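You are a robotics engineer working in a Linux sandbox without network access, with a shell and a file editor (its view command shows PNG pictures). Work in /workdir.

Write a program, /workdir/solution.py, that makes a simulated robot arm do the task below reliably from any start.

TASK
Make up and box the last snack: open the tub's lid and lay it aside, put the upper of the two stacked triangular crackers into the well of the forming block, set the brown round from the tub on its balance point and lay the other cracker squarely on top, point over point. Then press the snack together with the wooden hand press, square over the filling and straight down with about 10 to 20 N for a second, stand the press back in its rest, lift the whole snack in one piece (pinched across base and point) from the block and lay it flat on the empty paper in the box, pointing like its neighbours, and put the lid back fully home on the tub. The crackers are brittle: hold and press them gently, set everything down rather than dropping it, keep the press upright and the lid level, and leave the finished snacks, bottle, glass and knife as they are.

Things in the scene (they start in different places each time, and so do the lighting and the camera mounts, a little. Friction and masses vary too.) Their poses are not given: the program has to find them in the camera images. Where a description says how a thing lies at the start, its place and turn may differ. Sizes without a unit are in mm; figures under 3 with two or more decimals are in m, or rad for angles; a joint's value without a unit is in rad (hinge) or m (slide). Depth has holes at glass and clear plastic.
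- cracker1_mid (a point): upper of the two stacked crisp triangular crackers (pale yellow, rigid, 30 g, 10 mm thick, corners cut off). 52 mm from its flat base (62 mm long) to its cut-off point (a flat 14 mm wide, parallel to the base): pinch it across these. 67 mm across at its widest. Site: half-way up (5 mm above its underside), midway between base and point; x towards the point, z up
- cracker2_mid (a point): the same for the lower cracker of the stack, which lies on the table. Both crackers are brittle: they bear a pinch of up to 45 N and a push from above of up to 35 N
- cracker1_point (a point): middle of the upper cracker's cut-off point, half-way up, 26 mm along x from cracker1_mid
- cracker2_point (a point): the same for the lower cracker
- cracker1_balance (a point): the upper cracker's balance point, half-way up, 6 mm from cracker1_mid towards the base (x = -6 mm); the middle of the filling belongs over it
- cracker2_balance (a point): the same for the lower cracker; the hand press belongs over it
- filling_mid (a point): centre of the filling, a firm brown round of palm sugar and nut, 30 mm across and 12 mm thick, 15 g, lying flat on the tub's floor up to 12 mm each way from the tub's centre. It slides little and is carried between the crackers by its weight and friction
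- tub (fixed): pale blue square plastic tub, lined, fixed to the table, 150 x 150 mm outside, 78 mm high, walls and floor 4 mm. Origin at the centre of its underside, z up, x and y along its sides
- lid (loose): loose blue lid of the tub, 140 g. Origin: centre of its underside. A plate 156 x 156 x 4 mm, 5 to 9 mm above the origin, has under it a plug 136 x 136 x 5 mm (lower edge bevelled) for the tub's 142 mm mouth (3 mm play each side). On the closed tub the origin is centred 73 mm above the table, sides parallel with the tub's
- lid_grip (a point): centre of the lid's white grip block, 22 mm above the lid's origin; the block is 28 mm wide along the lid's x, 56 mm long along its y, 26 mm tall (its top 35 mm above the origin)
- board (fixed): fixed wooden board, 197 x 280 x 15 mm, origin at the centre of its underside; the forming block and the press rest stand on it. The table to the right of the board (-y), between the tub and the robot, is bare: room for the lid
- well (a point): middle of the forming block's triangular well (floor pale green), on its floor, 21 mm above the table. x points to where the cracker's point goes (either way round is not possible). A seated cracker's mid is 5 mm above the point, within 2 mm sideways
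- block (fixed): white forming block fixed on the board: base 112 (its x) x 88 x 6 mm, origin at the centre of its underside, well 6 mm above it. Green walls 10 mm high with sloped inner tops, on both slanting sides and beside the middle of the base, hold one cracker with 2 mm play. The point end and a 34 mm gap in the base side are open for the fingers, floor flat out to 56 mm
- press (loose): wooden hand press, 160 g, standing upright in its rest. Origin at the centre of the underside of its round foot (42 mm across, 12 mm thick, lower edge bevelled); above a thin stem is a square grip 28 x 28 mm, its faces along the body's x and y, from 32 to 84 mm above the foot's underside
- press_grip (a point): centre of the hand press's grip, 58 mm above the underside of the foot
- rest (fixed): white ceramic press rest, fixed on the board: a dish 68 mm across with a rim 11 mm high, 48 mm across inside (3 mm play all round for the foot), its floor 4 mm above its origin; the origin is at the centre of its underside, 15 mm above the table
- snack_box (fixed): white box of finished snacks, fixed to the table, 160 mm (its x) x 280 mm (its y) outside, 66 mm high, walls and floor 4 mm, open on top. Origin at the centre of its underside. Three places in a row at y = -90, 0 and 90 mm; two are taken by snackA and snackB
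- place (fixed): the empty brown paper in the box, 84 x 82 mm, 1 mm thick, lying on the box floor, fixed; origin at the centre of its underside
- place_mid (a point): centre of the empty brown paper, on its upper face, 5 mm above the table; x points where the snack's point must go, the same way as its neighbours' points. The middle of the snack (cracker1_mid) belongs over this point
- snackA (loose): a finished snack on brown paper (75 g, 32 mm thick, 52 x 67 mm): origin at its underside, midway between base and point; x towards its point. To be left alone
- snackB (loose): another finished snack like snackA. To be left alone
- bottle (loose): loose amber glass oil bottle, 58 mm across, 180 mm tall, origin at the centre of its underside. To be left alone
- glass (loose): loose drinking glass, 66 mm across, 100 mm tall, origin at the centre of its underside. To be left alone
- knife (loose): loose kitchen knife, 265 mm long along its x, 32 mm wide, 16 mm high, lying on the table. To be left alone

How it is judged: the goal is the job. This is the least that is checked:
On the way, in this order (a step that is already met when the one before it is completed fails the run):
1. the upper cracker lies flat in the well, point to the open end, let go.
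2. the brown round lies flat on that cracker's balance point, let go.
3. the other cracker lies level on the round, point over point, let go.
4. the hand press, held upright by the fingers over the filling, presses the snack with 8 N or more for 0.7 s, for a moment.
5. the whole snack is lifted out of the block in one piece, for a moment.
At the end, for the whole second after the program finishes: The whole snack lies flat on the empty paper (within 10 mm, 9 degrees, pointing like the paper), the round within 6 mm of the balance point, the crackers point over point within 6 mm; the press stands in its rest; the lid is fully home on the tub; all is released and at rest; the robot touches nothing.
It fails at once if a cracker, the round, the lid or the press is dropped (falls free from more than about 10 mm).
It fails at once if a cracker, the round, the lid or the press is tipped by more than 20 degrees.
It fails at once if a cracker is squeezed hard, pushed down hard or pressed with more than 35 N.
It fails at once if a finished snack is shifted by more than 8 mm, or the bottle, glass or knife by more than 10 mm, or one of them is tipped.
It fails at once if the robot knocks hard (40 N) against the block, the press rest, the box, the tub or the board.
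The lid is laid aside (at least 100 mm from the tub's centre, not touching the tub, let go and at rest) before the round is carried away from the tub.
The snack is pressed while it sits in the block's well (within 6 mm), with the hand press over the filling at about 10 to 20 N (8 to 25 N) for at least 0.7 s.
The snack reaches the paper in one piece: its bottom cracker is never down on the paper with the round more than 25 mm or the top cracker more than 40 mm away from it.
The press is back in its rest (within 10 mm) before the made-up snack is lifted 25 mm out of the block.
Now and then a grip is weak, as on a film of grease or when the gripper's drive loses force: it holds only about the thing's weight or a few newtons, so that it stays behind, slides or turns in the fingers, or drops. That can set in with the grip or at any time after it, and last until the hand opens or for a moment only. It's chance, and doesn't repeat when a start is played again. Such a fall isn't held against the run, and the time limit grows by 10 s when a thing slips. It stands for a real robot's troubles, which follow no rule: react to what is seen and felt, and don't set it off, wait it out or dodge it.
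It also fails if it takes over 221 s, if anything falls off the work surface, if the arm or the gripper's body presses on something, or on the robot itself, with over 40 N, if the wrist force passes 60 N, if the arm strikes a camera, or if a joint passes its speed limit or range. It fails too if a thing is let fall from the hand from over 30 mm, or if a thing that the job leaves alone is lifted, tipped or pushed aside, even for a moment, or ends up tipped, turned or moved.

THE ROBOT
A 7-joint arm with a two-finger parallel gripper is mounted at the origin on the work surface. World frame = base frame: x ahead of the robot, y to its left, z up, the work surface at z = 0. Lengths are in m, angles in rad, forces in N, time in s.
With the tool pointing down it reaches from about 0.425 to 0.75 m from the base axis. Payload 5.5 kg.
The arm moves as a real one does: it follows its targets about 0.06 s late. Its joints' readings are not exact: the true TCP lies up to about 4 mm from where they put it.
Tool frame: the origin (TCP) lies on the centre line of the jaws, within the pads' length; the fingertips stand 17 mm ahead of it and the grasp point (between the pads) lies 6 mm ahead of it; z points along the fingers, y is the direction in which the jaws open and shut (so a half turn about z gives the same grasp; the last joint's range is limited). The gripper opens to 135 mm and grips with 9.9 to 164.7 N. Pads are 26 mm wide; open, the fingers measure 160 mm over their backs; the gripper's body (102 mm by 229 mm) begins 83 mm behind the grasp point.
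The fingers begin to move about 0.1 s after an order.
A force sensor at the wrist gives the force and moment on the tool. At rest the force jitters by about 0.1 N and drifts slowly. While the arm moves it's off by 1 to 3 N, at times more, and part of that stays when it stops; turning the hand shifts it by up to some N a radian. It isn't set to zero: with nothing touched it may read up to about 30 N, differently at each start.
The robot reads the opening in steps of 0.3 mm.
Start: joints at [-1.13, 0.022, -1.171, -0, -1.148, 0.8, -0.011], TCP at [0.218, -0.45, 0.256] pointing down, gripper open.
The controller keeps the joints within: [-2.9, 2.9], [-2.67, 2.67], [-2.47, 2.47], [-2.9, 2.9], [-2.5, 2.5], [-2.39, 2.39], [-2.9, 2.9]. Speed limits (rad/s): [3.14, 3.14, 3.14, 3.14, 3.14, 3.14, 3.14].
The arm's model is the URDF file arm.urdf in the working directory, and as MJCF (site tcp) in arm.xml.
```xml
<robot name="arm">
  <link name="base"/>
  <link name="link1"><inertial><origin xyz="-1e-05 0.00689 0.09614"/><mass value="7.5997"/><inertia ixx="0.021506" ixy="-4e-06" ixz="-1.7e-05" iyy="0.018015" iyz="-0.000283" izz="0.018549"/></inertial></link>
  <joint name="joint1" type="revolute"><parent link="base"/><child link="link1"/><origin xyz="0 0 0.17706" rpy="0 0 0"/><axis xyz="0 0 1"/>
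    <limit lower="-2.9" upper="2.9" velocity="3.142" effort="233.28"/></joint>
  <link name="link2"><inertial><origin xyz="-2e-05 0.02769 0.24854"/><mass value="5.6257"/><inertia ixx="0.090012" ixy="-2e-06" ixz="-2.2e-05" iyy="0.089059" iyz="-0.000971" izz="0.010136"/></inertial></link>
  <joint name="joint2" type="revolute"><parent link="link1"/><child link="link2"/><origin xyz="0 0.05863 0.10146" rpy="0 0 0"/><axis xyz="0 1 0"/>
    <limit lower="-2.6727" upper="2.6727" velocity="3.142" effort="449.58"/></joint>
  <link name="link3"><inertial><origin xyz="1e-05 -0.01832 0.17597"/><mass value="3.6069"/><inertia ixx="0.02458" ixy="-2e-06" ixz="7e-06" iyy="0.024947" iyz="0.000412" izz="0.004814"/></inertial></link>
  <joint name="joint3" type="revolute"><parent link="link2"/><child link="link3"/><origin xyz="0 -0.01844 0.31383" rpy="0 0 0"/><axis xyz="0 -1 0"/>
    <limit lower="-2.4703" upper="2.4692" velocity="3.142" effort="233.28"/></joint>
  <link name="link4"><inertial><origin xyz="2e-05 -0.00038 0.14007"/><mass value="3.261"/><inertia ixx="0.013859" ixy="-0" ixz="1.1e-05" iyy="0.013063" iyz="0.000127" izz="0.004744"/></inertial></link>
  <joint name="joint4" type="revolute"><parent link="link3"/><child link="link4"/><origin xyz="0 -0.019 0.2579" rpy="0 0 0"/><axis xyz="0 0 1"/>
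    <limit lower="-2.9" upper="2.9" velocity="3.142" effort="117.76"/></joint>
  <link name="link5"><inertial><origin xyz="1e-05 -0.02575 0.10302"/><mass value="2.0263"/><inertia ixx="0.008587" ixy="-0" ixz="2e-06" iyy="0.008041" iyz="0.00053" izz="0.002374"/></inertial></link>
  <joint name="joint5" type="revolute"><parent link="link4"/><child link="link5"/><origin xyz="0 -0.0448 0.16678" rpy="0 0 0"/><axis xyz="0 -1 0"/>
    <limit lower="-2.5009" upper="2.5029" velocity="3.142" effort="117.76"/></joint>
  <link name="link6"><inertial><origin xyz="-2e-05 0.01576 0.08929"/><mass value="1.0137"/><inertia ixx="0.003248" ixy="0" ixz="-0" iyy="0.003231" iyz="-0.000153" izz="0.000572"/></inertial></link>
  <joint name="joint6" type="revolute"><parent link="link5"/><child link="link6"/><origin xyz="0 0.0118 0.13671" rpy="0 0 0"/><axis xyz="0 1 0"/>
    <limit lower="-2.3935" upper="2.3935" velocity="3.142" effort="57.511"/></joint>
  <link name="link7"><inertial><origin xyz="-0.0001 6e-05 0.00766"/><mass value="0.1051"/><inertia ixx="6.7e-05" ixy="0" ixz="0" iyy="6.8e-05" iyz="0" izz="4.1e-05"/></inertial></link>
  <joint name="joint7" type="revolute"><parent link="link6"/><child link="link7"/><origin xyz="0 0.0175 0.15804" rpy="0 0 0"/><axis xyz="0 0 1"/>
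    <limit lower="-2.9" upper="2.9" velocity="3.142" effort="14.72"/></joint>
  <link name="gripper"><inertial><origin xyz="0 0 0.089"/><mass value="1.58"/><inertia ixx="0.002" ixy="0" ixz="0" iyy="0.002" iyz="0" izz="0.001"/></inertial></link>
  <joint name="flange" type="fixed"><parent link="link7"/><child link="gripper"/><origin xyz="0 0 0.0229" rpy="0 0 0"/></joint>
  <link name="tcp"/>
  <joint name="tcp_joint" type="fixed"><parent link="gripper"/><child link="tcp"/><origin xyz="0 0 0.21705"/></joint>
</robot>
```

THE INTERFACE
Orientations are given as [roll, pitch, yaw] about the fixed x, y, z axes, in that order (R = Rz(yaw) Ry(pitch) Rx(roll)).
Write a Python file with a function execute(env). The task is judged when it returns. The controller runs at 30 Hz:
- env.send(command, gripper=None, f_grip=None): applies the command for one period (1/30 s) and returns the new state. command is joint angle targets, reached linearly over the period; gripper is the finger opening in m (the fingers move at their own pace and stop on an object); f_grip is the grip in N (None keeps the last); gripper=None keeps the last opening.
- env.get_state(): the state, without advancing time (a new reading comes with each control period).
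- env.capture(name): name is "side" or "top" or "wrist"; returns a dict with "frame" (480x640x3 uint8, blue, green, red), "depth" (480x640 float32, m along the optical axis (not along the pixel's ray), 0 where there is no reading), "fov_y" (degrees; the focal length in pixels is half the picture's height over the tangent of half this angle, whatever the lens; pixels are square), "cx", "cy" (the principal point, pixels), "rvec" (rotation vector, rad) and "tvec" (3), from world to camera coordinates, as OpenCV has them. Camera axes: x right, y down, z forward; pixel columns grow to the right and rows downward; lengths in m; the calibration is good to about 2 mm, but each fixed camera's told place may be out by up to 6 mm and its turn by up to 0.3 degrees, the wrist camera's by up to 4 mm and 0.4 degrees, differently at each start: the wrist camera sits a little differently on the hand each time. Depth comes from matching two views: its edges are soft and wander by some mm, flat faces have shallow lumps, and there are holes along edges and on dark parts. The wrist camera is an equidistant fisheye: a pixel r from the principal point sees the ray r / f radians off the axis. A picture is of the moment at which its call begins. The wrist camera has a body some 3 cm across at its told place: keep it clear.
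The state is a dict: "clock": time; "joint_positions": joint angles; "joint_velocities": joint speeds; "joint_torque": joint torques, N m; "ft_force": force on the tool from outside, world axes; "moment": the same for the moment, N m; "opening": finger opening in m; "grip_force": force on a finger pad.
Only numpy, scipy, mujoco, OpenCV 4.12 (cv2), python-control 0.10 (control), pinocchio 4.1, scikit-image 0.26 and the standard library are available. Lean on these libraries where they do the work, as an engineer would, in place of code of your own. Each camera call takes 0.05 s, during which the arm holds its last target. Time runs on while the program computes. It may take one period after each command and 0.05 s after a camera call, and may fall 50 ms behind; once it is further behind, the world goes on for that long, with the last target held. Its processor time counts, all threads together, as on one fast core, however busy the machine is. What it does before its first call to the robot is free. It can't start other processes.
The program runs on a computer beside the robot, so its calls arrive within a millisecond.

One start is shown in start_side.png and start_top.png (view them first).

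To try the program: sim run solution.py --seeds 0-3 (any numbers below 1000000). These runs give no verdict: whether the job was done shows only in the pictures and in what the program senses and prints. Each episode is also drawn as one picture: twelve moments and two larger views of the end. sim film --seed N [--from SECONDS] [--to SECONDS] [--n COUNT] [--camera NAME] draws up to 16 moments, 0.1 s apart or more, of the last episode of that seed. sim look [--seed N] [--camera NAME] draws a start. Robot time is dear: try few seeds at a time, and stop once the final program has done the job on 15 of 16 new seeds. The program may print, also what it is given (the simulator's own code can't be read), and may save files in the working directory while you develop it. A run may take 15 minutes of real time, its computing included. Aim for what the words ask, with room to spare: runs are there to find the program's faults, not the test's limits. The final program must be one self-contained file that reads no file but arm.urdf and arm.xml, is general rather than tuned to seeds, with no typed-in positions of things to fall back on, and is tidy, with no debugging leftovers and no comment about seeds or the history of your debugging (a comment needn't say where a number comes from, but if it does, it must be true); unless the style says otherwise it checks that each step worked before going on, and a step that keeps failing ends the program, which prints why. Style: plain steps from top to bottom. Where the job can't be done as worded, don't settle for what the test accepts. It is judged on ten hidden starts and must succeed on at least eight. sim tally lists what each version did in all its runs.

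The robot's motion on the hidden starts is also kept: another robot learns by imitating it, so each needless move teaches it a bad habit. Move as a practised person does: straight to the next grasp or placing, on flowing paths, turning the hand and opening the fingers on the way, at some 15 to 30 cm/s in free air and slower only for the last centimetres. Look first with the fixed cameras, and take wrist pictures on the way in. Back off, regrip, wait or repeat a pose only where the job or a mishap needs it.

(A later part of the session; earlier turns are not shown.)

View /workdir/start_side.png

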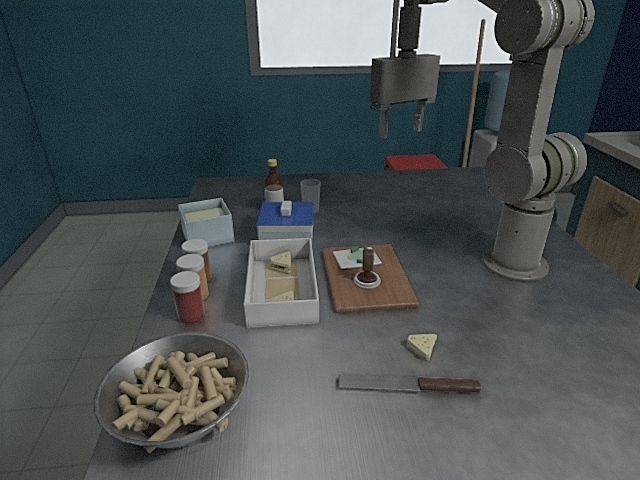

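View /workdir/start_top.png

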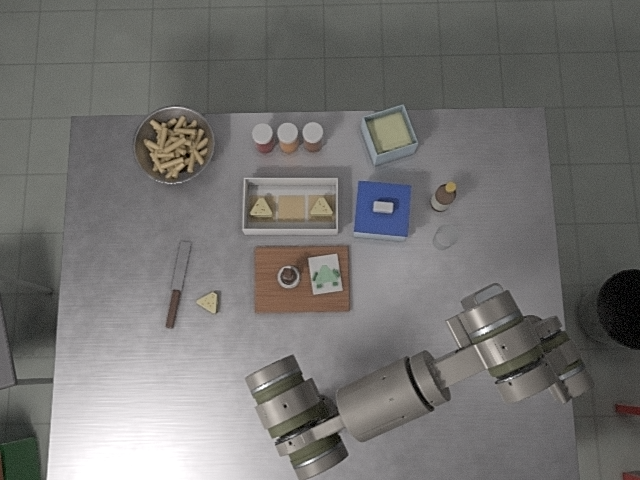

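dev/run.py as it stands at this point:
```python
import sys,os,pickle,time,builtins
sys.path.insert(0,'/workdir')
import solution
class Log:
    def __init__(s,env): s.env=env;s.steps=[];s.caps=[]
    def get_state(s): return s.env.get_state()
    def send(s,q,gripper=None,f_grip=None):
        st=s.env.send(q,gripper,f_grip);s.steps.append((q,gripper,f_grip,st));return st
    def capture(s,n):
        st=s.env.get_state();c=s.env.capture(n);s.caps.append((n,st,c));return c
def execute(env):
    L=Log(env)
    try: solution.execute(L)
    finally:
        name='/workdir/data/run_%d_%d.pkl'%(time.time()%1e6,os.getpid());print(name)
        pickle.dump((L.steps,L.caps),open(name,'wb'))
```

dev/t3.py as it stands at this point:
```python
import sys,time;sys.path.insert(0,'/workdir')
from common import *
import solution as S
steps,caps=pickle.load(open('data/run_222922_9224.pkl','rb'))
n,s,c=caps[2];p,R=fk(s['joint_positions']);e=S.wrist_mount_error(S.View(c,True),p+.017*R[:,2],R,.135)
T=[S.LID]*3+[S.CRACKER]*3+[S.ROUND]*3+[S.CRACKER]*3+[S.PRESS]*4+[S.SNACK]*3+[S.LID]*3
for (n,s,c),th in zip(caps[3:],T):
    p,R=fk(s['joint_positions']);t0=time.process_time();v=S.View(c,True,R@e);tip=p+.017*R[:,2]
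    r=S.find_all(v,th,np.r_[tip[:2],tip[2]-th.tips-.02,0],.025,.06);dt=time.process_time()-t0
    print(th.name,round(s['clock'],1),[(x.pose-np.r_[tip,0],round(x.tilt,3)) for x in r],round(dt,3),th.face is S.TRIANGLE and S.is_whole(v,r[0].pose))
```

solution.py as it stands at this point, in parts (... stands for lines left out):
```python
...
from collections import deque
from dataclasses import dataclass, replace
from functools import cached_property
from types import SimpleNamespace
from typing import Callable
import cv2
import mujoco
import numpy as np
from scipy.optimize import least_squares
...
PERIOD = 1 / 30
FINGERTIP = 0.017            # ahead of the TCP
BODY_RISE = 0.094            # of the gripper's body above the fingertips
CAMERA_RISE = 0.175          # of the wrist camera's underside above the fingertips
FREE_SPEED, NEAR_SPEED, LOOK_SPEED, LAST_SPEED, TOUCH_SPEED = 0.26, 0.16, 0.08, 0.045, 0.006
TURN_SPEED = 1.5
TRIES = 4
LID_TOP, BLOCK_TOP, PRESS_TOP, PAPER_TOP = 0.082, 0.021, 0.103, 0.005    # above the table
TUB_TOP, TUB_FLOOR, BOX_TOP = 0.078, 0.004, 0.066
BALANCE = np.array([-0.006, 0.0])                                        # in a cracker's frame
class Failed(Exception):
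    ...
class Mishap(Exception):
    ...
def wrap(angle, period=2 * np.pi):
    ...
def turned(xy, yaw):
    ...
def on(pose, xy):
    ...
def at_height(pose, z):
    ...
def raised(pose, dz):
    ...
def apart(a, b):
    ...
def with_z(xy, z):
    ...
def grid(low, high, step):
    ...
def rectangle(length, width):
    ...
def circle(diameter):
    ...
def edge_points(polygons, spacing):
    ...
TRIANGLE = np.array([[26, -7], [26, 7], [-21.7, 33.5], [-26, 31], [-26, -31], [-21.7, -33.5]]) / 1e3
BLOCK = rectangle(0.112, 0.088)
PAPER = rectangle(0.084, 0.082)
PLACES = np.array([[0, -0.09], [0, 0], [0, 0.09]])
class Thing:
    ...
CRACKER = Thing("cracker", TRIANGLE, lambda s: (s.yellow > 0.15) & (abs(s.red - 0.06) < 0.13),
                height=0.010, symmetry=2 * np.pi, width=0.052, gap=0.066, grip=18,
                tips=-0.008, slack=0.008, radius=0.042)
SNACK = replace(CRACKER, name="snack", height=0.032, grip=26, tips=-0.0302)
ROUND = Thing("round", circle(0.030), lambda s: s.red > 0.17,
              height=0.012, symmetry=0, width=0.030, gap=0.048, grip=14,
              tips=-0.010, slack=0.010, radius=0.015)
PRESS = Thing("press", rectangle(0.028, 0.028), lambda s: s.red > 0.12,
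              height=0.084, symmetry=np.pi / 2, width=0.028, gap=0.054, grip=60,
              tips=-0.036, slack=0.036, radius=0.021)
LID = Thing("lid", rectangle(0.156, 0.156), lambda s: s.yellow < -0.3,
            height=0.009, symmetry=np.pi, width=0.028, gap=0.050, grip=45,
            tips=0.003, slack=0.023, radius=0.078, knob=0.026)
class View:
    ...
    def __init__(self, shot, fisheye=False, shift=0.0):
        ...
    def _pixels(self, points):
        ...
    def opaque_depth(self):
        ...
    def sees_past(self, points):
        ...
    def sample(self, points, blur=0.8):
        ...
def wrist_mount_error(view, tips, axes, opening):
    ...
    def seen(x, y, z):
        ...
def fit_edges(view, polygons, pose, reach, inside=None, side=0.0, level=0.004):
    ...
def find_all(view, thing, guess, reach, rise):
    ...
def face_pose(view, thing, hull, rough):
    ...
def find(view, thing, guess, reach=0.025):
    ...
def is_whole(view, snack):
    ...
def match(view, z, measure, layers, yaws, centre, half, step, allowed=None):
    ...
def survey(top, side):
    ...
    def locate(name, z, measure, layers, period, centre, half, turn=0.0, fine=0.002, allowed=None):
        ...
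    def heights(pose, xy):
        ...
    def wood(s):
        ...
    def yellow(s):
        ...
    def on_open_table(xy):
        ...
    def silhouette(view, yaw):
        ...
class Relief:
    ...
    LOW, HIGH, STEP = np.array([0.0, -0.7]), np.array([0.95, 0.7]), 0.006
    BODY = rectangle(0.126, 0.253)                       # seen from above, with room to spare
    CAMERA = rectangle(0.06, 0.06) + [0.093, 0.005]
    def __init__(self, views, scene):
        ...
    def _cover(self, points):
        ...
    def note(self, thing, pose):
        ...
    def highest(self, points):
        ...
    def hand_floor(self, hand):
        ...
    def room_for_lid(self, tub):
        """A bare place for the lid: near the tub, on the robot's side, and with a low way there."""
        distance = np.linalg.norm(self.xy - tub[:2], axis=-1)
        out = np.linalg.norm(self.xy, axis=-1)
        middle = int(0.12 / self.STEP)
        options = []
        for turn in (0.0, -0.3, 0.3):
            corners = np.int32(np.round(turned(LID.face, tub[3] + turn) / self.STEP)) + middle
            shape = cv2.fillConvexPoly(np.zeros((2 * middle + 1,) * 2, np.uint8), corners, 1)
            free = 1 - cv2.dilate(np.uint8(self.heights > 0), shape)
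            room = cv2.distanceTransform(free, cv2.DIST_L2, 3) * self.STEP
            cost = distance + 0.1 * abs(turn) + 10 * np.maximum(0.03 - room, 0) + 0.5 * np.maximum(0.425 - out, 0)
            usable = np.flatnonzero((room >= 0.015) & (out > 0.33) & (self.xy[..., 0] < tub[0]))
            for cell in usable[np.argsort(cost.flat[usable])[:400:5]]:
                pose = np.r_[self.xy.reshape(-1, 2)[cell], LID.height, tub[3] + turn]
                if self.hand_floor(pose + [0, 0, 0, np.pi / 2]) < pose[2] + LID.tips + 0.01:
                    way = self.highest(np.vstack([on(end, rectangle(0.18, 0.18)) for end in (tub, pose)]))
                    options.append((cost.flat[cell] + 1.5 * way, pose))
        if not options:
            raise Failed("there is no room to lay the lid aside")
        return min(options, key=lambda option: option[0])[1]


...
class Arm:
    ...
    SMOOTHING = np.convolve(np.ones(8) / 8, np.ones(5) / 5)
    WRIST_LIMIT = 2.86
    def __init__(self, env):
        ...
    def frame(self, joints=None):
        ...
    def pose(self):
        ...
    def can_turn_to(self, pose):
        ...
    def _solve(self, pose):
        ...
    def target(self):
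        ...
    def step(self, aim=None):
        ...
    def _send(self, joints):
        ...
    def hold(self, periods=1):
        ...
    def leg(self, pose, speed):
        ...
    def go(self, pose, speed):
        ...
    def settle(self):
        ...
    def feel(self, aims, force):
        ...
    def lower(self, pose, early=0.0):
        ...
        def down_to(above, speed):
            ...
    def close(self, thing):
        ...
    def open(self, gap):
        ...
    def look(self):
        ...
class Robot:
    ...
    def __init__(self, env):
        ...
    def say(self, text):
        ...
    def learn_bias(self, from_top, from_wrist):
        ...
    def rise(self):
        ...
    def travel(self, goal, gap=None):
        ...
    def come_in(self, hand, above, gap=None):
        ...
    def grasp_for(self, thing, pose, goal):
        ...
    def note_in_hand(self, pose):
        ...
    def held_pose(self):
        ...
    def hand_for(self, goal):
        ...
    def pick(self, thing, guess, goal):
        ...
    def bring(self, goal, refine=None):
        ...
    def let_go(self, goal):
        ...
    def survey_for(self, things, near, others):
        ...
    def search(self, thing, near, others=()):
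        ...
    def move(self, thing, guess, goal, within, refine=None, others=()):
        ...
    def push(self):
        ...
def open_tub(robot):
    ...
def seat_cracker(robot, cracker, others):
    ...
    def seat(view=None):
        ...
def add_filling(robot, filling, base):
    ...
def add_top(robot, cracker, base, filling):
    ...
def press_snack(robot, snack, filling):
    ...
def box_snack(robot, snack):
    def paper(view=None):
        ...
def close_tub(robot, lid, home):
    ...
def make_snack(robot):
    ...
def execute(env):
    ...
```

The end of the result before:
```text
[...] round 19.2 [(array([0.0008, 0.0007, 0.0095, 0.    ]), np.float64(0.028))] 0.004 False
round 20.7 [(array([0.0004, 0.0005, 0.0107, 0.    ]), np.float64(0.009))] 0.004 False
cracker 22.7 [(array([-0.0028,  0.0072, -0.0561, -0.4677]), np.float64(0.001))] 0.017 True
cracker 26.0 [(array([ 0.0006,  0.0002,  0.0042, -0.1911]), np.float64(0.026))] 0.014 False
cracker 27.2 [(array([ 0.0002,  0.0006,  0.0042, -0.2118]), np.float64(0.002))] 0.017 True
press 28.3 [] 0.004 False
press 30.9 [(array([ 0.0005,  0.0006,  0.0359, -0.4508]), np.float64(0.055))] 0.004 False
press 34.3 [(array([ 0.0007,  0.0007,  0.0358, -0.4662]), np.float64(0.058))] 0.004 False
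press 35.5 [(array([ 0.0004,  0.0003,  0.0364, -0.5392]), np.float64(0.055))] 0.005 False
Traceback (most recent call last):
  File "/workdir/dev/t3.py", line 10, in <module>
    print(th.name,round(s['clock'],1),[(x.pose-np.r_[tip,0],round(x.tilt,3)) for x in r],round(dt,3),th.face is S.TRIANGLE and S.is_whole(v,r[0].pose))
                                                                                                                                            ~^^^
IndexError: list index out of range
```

```bash
cd /workdir; sed -i 's/(out > 0.33) & (self.xy\[..., 0\] < tub\[0\]))/(out > 0.33) \& (out < np.hypot(*tub[:2])))/' solution.py; python dev/t1.py | head -4; sed -i 's/tip\[2\]-th.tips-.02,0\],.025,.06/tip[2]-th.tips-.03,0],.04,.09/' dev/t3.py; python dev/t3.py | tail -12;  sim run dev/run.py --seeds 0-3
```

```text
[-0.9 -0.7  2.9] 46.0 [ 0.384  -0.25    0.009  -0.0731] 0.458 [0.66 0.13 0.06]
[ 2.2 -0.9  0.8] 15.0 [ 0.33   -0.364   0.009   0.1135] 0.491 [0.6  0.09 0.06]
[ 1.8 -1.3  1.9] -29.0 [ 0.33   -0.244   0.009  -0.2475] 0.41 [0.59 0.09 0.05]
[1.5 2.8 1.4] -27.0 [ 0.36   -0.412   0.009   0.1908] 0.547 [0.58 0.09 0.07]
cracker 26.0 [(array([ 0.0007,  0.0002,  0.0042, -0.1916]), np.float64(0.027))] 0.017 False
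cracker 27.2 [(array([ 0.0003,  0.0006,  0.0042, -0.2135]), np.float64(0.002))] 0.018 True
press 28.3 [] 0.005 False
press 30.9 [(array([ 0.0004,  0.0006,  0.0358, -0.5063]), np.float64(0.058))] 0.006 False
press 34.3 [(array([ 0.0008,  0.0009,  0.0358, -0.4722]), np.float64(0.064))] 0.006 False
press 35.5 [(array([ 0.0006,  0.0003,  0.0363, -0.4735]), np.float64(0.06))] 0.006 False
snack 36.6 [(array([-0.0014, -0.0092, -0.0571, -0.2192]), np.float64(0.001))] 0.018 True
snack 40.1 [(array([ 0.0005,  0.0003,  0.0295, -0.001 ]), np.float64(0.004))] 0.029 True
snack 41.3 [(array([0.0002, 0.0001, 0.0295, 0.0188]), np.float64(0.003))] 0.018 True
lid 44.1 [(array([-0.0038, -0.0317, -0.0791,  0.0454]), np.float64(0.009))] 0.019 False
lid 47.6 [(array([-0.    ,  0.0009, -0.0048,  0.0653]), np.float64(0.013))] 0.021 False
lid 48.8 [(array([ 0.0002,  0.0023, -0.0058,  0.0685]), np.float64(0.008))] 0.022 False
seed 0: ran (43.96 s, 0.41 s of it while the program computed)
  peaks (forces smoothed over 0.04 s; joint_speed as a share of its limit): {'wrist_N': 22.2, 'joint_speed': 0.46}
  printed:
      3.4 s  DBG pick lid guess [ 0.5347 -0.3252  0.082   0.0525] seen [ 0.5304 -0.3285  0.0819  0.0654] tilt 0.008 err [-0.0006  0.0004  0.     -0.0002] w 0.0278 False
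      6.3 s  DBG bring lid inhand [0.     0.0004 0.0002 0.0082] tilt 0.009 goal change [0. 0. 0. 0.] err [ 0.0003 -0.0002  0.0001  0.0001]
      6.6 s  DBG placed lid [ 0.0006 -0.0003  0.0001 -0.0003] tilt 0.007
      6.6 s  the lid is laid aside
     10.8 s  DBG pick cracker guess [ 0.4197  0.3261  0.02   -0.5061] seen [ 0.4228  0.3307  0.0201 -0.4784] tilt 0.004 err [ 0.0001  0.0001  0.0002 -0.0002] w 0.0517 False
    DBG block share 0.55
     14.0 s  DBG bring cracker inhand [ 0.0011  0.0003 -0.      0.0206] tilt 0.019 goal change [ 0.0027 -0.0018 -0.0002  0.0105] err [0.0002 0.     0.0002 0.0003]
     14.2 s  DBG placed cracker [-0.0007 -0.      0.0003 -0.027 ] tilt 0.004
     14.2 s  the first cracker is in the well
     17.4 s  DBG pick round guess [ 0.5304 -0.3285  0.016   0.0654] seen [ 0.5342 -0.3292  0.0161  0.0654] tilt 0.005 err [ 0.     -0.0002  0.0001  0.0005] w 0.0294 False
     20.6 s  DBG bring round inhand [0.0007 0.0008 0.0001 0.    ] tilt 0.032 goal change [0. 0. 0. 0.] err [ 0.0004  0.0006 -0.      0.0002]
     20.8 s  DBG placed round [0.0002 0.0004 0.0001 0.    ] tilt 0.009
     20.8 s  the round is on its balance point
     24.1 s  DBG pick cracker guess [ 0.4228  0.3307  0.0101 -0.4784] seen [ 0.4218  0.3311  0.01   -0.4685] tilt 0.006 err [ 0.0001  0.0001  0.0001 -0.0001] w 0.0517 False
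     27.4 s  DBG bring cracker inhand [0.0007 0.0001 0.     0.0106] tilt 0.018 goal change [0. 0. 0. 0.] err [ 0.0001  0.     -0.0002  0.0002]
     27.6 s  DBG placed cracker [-0.0005 -0.0001 -0.0001 -0.0048] tilt 0.000
     27.6 s  the second cracker is on top
     30.4 s  DBG pick press guess [0.4485 0.0809 0.103  0.    ] seen [ 0.4498  0.0832  0.103  -0.5435] tilt 0.037 err [ 0.0002  0.0001  0.0001 -0.    ] w 0.0278 False
     33.0 s  DBG bring press inhand [ 0.0003  0.0002  0.     -0.0489] tilt 0.044 goal change [0. 0. 0. 0.] err [ 0.0002 -0.0004 -0.0001 -0.0001]
     34.7 s  pressed with 14 N
     37.2 s  DBG bring press inhand [ 0.     -0.0001 -0.0001 -0.0081] tilt 0.03 goal change [0. 0. 0. 0.] err [ 0.0001 -0.0003 -0.      0.    ]
     37.5 s  DBG placed press [-0.0001 -0.0007 -0.     -0.0021] tilt 0.046
     37.5 s  the press is back in its rest
     40.1 s  DBG pick snack guess [ 0.4218 -0.0371  0.053  -0.2212] seen [ 0.4222 -0.0372  0.053  -0.237 ] tilt 0.001 err [ 0.0004  0.0003  0.0003 -0.0001] w 0.0517 False
     42.5 s  the snack: its lower cracker is gone
    Stopped: its lower cracker is gone.
    /workdir/data/run_223281_12117.pkl
seed 1: ran (55.22 s, 0.33 s of it while the program computed)
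  peaks (forces smoothed over 0.04 s; joint_speed as a share of its limit): {'wrist_N': 27.16, 'joint_speed': 0.42}
  printed:
      3.4 s  DBG pick lid guess [ 0.5457 -0.3436  0.082   0.1908] seen [ 0.5518 -0.3582  0.0822  0.194 ] tilt 0.009 err [ 0.0002 -0.0001  0.0002 -0.0002] w 0.0278 False
      4.0 s  the lid: it slipped out of the fingers
      6.5 s  DBG pick lid guess [ 0.5492 -0.3577  0.082   0.197 ] seen [ 0.5484 -0.3579  0.082   0.1957] tilt 0.008 err [0.0001 0.001  0.0002 0.0012] w 0.0278 False
      9.1 s  DBG bring lid inhand [0.0008 0.0003 0.0001 0.    ] tilt 0.007 goal change [0. 0. 0. 0.] err [ 0.0002 -0.0001  0.0001 -0.0001]
      9.4 s  DBG placed lid [-0.0004 -0.0001  0.0001  0.0025] tilt 0.008
      9.4 s  the lid is laid aside
     13.9 s  DBG pick cracker guess [ 0.4832  0.2251  0.02   -0.4625] seen [ 0.4883  0.2272  0.0199 -0.4286] tilt 0.005 err [ 0.0001  0.0001  0.0002 -0.0001] w 0.0517 False
    DBG block share 0.5
     16.3 s  DBG bring cracker inhand [0.0009 0.0005 0.0002 0.0101] tilt 0.005 goal change [ 0.0033  0.0019 -0.0001 -0.0016] err [0.0001 0.     0.0002 0.0002]
     16.5 s  DBG placed cracker [-0.0002  0.0005  0.0002 -0.006 ] tilt 0.005
     16.5 s  the first cracker is in the well
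     20.4 s  DBG pick round guess [ 0.5518 -0.3582  0.016   0.194 ] seen [ 0.5619 -0.3498  0.016   0.194 ] tilt 0.010 err [ 0.0001 -0.0001  0.0001  0.0001] w 0.0294 False
     24.1 s  DBG bring round inhand [0.0005 0.0006 0.0003 0.    ] tilt 0.016 goal change [0. 0. 0. 0.] err [0.0003 0.0004 0.     0.0001]
     24.4 s  DBG placed round [0.0003 0.0007 0.0001 0.    ] tilt 0.007
     24.4 s  the round is on its balance point
     26.9 s  DBG pick cracker guess [ 0.4883  0.2272  0.0099 -0.4286] seen [ 0.4897  0.2274  0.01   -0.3887] tilt 0.003 err [ 0.0002 -0.0001  0.0001 -0.0004] w 0.0517 False
     29.2 s  DBG bring cracker inhand [0.0011 0.0002 0.0001 0.0068] tilt 0.007 goal change [0. 0. 0. 0.] err [-0.      0.     -0.0002  0.0002]
     29.4 s  DBG placed cracker [-0.0006  0.0002 -0.0001 -0.0076] tilt 0.003
     29.4 s  the second cracker is on top
     32.2 s  DBG pick press guess [ 0.4294 -0.0707  0.103   0.    ] seen [ 0.4278 -0.0706  0.103   0.0009] tilt 0.038 err [ 0.0004 -0.0009  0.0001 -0.0004] w 0.0278 False
     35.0 s  DBG bring press inhand [ 0.0008 -0.0001  0.0003  0.0657] tilt 0.048 goal change [0. 0. 0. 0.] err [0.0007 0.0003 0.     0.    ]
     36.9 s  pressed with 15 N
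     39.6 s  DBG bring press inhand [ 0.0001  0.0008 -0.     -0.0691] tilt 0.038 goal change [0. 0. 0. 0.] err [-0.0002  0.0002  0.0002 -0.    ]
     39.9 s  DBG placed press [-0.0017  0.0009  0.0001 -0.0028] tilt 0.055
     39.9 s  the press is back in its rest
     42.7 s  DBG pick snack guess [0.4158 0.0785 0.0531 0.1673] seen [0.4162 0.0781 0.0529 0.1784] tilt 0.009 err [ 0.0001  0.      0.0004 -0.0006] w 0.0517 False
    DBG paper share 0.17
     45.4 s  DBG bring snack inhand [ 0.0008  0.001  -0.0059 -0.0084] tilt 0.01 goal change [0.0011 0.     0.0001 0.027 ] err [ 0.0002  0.0001  0.0001 -0.0002]
     45.6 s  DBG placed snack [ 0.0003 -0.      0.0001 -0.0031] tilt 0.004
     45.6 s  the snack is in the box
     50.1 s  DBG pick lid guess [ 0.3596 -0.4121  0.0091  0.1934] seen [ 0.3593 -0.4128  0.0091  0.192 ] tilt 0.009 err [-0.0002 -0.0002  0.0001  0.0004] w 0.0278 False
     52.7 s  DBG bring lid inhand [-0.      0.0006 -0.      0.0035] tilt 0.008 goal change [0. 0. 0. 0.] err [-0.     -0.0002 -0.      0.0002]
     53.0 s  DBG placed lid [ 0.0004 -0.0002 -0.     -0.0009] tilt 0.007
     53.0 s  the lid is home
    /workdir/data/run_223310_12115.pkl
seed 2: ran (43.05 s, 0.33 s of it while the program computed)
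  peaks (forces smoothed over 0.04 s; joint_speed as a share of its limit): {'wrist_N': 20.84, 'joint_speed': 0.34}
  printed:
      3.3 s  DBG pick lid guess [ 0.5205 -0.3401  0.082   0.1135] seen [ 0.5119 -0.3424  0.0828  0.1083] tilt 0.007 err [-0.0001  0.0001  0.0001 -0.0002] w 0.0278 False
      5.8 s  DBG bring lid inhand [ 0.0012  0.0002 -0.0002 -0.0033] tilt 0.01 goal change [0. 0. 0. 0.] err [ 0.0003 -0.0003  0.0005  0.    ]
      6.1 s  DBG placed lid [-0.0011 -0.0001  0.0006  0.0022] tilt 0.007
      6.1 s  the lid is laid aside
     10.6 s  DBG pick cracker guess [0.3852 0.2833 0.02   0.2618] seen [0.3904 0.287  0.0208 0.2374] tilt 0.014 err [0.0001 0.0002 0.0001 0.    ] w 0.0517 False
    DBG block share 0.53
     13.5 s  DBG bring cracker inhand [ 0.0003 -0.0002 -0.0003  0.0009] tilt 0.01 goal change [ 0.0019 -0.0021  0.0007 -0.0055] err [ 0.0002  0.     -0.0003 -0.0001]
     13.7 s  DBG placed cracker [ 0.0006  0.0005 -0.0002 -0.0021] tilt 0.009
     13.7 s  the first cracker is in the well
     17.0 s  DBG pick round guess [ 0.5119 -0.3424  0.016   0.1083] seen [ 0.5077 -0.3311  0.0167  0.1083] tilt 0.021 err [ 0.0003 -0.0001  0.0009  0.0002] w 0.0294 False
     20.3 s  DBG bring round inhand [ 0.0004  0.0001 -0.0001  0.    ] tilt 0.006 goal change [0. 0. 0. 0.] err [ 0.0005  0.     -0.     -0.0001]
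     20.5 s  DBG placed round [0.0008 0.0003 0.0001 0.    ] tilt 0.017
     20.5 s  the round is on its balance point
     23.6 s  DBG pick cracker guess [0.3904 0.287  0.0108 0.2374] seen [0.3894 0.2864 0.0107 0.2911] tilt 0.012 err [ 0.0004  0.0002  0.     -0.0003] w 0.0517 False
     26.7 s  DBG bring cracker inhand [ 0.0003 -0.     -0.0003  0.0011] tilt 0.012 goal change [0. 0. 0. 0.] err [-0.0002  0.     -0.0001  0.0007]
     26.9 s  DBG placed cracker [-0.0001 -0.0001 -0.0001 -0.0021] tilt 0.009
     26.9 s  the second cracker is on top
     29.6 s  DBG pick press guess [0.4552 0.1056 0.103  0.    ] seen [ 0.4577  0.1085  0.1037 -0.311 ] tilt 0.042 err [-0.0005 -0.0001  0.0001  0.    ] w 0.0278 False
     32.3 s  DBG bring press inhand [-0.     -0.0005 -0.0004 -0.0402] tilt 0.038 goal change [0. 0. 0. 0.] err [-0.     -0.0008 -0.0002 -0.0002]
     33.8 s  pressed with 14 N
     36.5 s  DBG bring press inhand [ 0.0005 -0.0001 -0.0001  0.0886] tilt 0.039 goal change [0. 0. 0. 0.] err [ 0.0007 -0.0003 -0.0006  0.    ]
     36.8 s  DBG placed press [ 0.0004 -0.0001 -0.0004  0.0362] tilt 0.052
     36.8 s  the press is back in its rest
     39.5 s  DBG pick snack guess [ 0.4316 -0.02    0.0534 -0.1685] seen [ 0.4323 -0.0202  0.0537 -0.1806] tilt 0.010 err [0.0003 0.0003 0.0003 0.0001] w 0.0517 False
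     41.7 s  the snack: its lower cracker is gone
    Stopped: its lower cracker is gone.
    /workdir/data/run_223296_12119.pkl
seed 3: ran (46.89 s, 0.31 s of it while the program computed)
  peaks (forces smoothed over 0.04 s; joint_speed as a share of its limit): {'wrist_N': 17.15, 'joint_speed': 0.31}
  printed:
      3.7 s  DBG pick lid guess [ 0.5888 -0.2342  0.082  -0.0731] seen [ 0.5867 -0.2298  0.0825 -0.0717] tilt 0.007 err [0.     0.     0.0001 0.    ] w 0.0278 False
      6.3 s  DBG bring lid inhand [ 0.0008  0.0004 -0.0021  0.    ] tilt 0.009 goal change [0. 0. 0. 0.] err [ 0.0004 -0.0002  0.0004 -0.0002]
      6.6 s  DBG placed lid [-0.     -0.0006  0.0004 -0.0012] tilt 0.007
      6.6 s  the lid is laid aside
     10.9 s  DBG pick cracker guess [0.4387 0.353  0.02   0.8029] seen [0.4433 0.3555 0.0204 0.8148] tilt 0.011 err [ 0.0001  0.0001  0.0002 -0.0001] w 0.0517 False
     11.4 s  the cracker: it slipped out of the fingers
     14.3 s  DBG pick cracker guess [0.4379 0.3526 0.0204 0.8149] seen [0.439  0.3518 0.0204 0.8125] tilt 0.011 err [ 0.0001 -0.      0.0002 -0.0002] w 0.0517 False
    DBG block share 0.55
     17.5 s  DBG bring cracker inhand [-0.0002  0.0011 -0.0001  0.0086] tilt 0.008 goal change [ 0.005  -0.0021  0.0002  0.0029] err [ 0.      0.     -0.     -0.0001]
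     17.7 s  DBG placed cracker [ 0.0003  0.0005  0.     -0.0126] tilt 0.006
     17.7 s  the first cracker is in the well
     20.8 s  DBG pick round guess [ 0.5867 -0.2298  0.016  -0.0717] seen [ 0.5972 -0.2265  0.0167 -0.0717] tilt 0.020 err [ 0.0002 -0.      0.0002  0.0002] w 0.0294 False
     23.9 s  DBG bring round inhand [ 0.0003  0.0007 -0.0002  0.    ] tilt 0.024 goal change [0. 0. 0. 0.] err [0.0005 0.0005 0.0001 0.0001]
     24.1 s  DBG placed round [0.0003 0.0002 0.0001 0.    ] tilt 0.006
     24.1 s  the round is on its balance point
     27.5 s  DBG pick cracker guess [0.4433 0.3555 0.0104 0.8148] seen [0.4438 0.3557 0.0104 0.8501] tilt 0.009 err [ 0.0001  0.0001  0.0001 -0.    ] w 0.0517 False
     30.8 s  DBG bring cracker inhand [-0.      0.0007 -0.0001 -0.0015] tilt 0.016 goal change [0. 0. 0. 0.] err [ 0.0002  0.     -0.0001 -0.    ]
     31.0 s  DBG placed cracker [ 0.0001 -0.0001 -0.0001  0.0017] tilt 0.008
     31.0 s  the second cracker is on top
     33.6 s  DBG pick press guess [0.4468 0.0963 0.103  0.    ] seen [ 0.4467  0.0992  0.1033 -0.0016] tilt 0.064 err [0.0004 0.0001 0.0001 0.0001] w 0.0278 False
     36.2 s  DBG bring press inhand [-0.0003  0.0006 -0.0001  0.0062] tilt 0.043 goal change [0. 0. 0. 0.] err [ 0.0004 -0.0007 -0.0002 -0.0001]
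     38.0 s  pressed with 14 N
     40.6 s  DBG bring press inhand [ 0.0002 -0.0003 -0.      0.0039] tilt 0.048 goal change [0. 0. 0. 0.] err [ 0.0003  0.0002 -0.0002  0.    ]
     40.8 s  DBG placed press [ 0.0003  0.0002 -0.0001 -0.0846] tilt 0.044
     40.8 s  the press is back in its rest
     43.4 s  DBG pick snack guess [ 0.4297 -0.014   0.0533  0.0251] seen [ 0.4299 -0.0147  0.0536  0.0231] tilt 0.005 err [-0.0001  0.0001  0.0003  0.0003] w 0.0517 False
     45.5 s  the snack: its lower cracker is gone
    Stopped: its lower cracker is gone.
    /workdir/data/run_223291_12121.pkl
seed 0 drawn, picture: /workdir/pics/film_27_0.png
seed 1 drawn, picture: /workdir/pics/film_27_1.png
seed 2 drawn, picture: /workdir/pics/film_27_2.png
seed 3 drawn, picture: /workdir/pics/film_27_3.png
4 run
```

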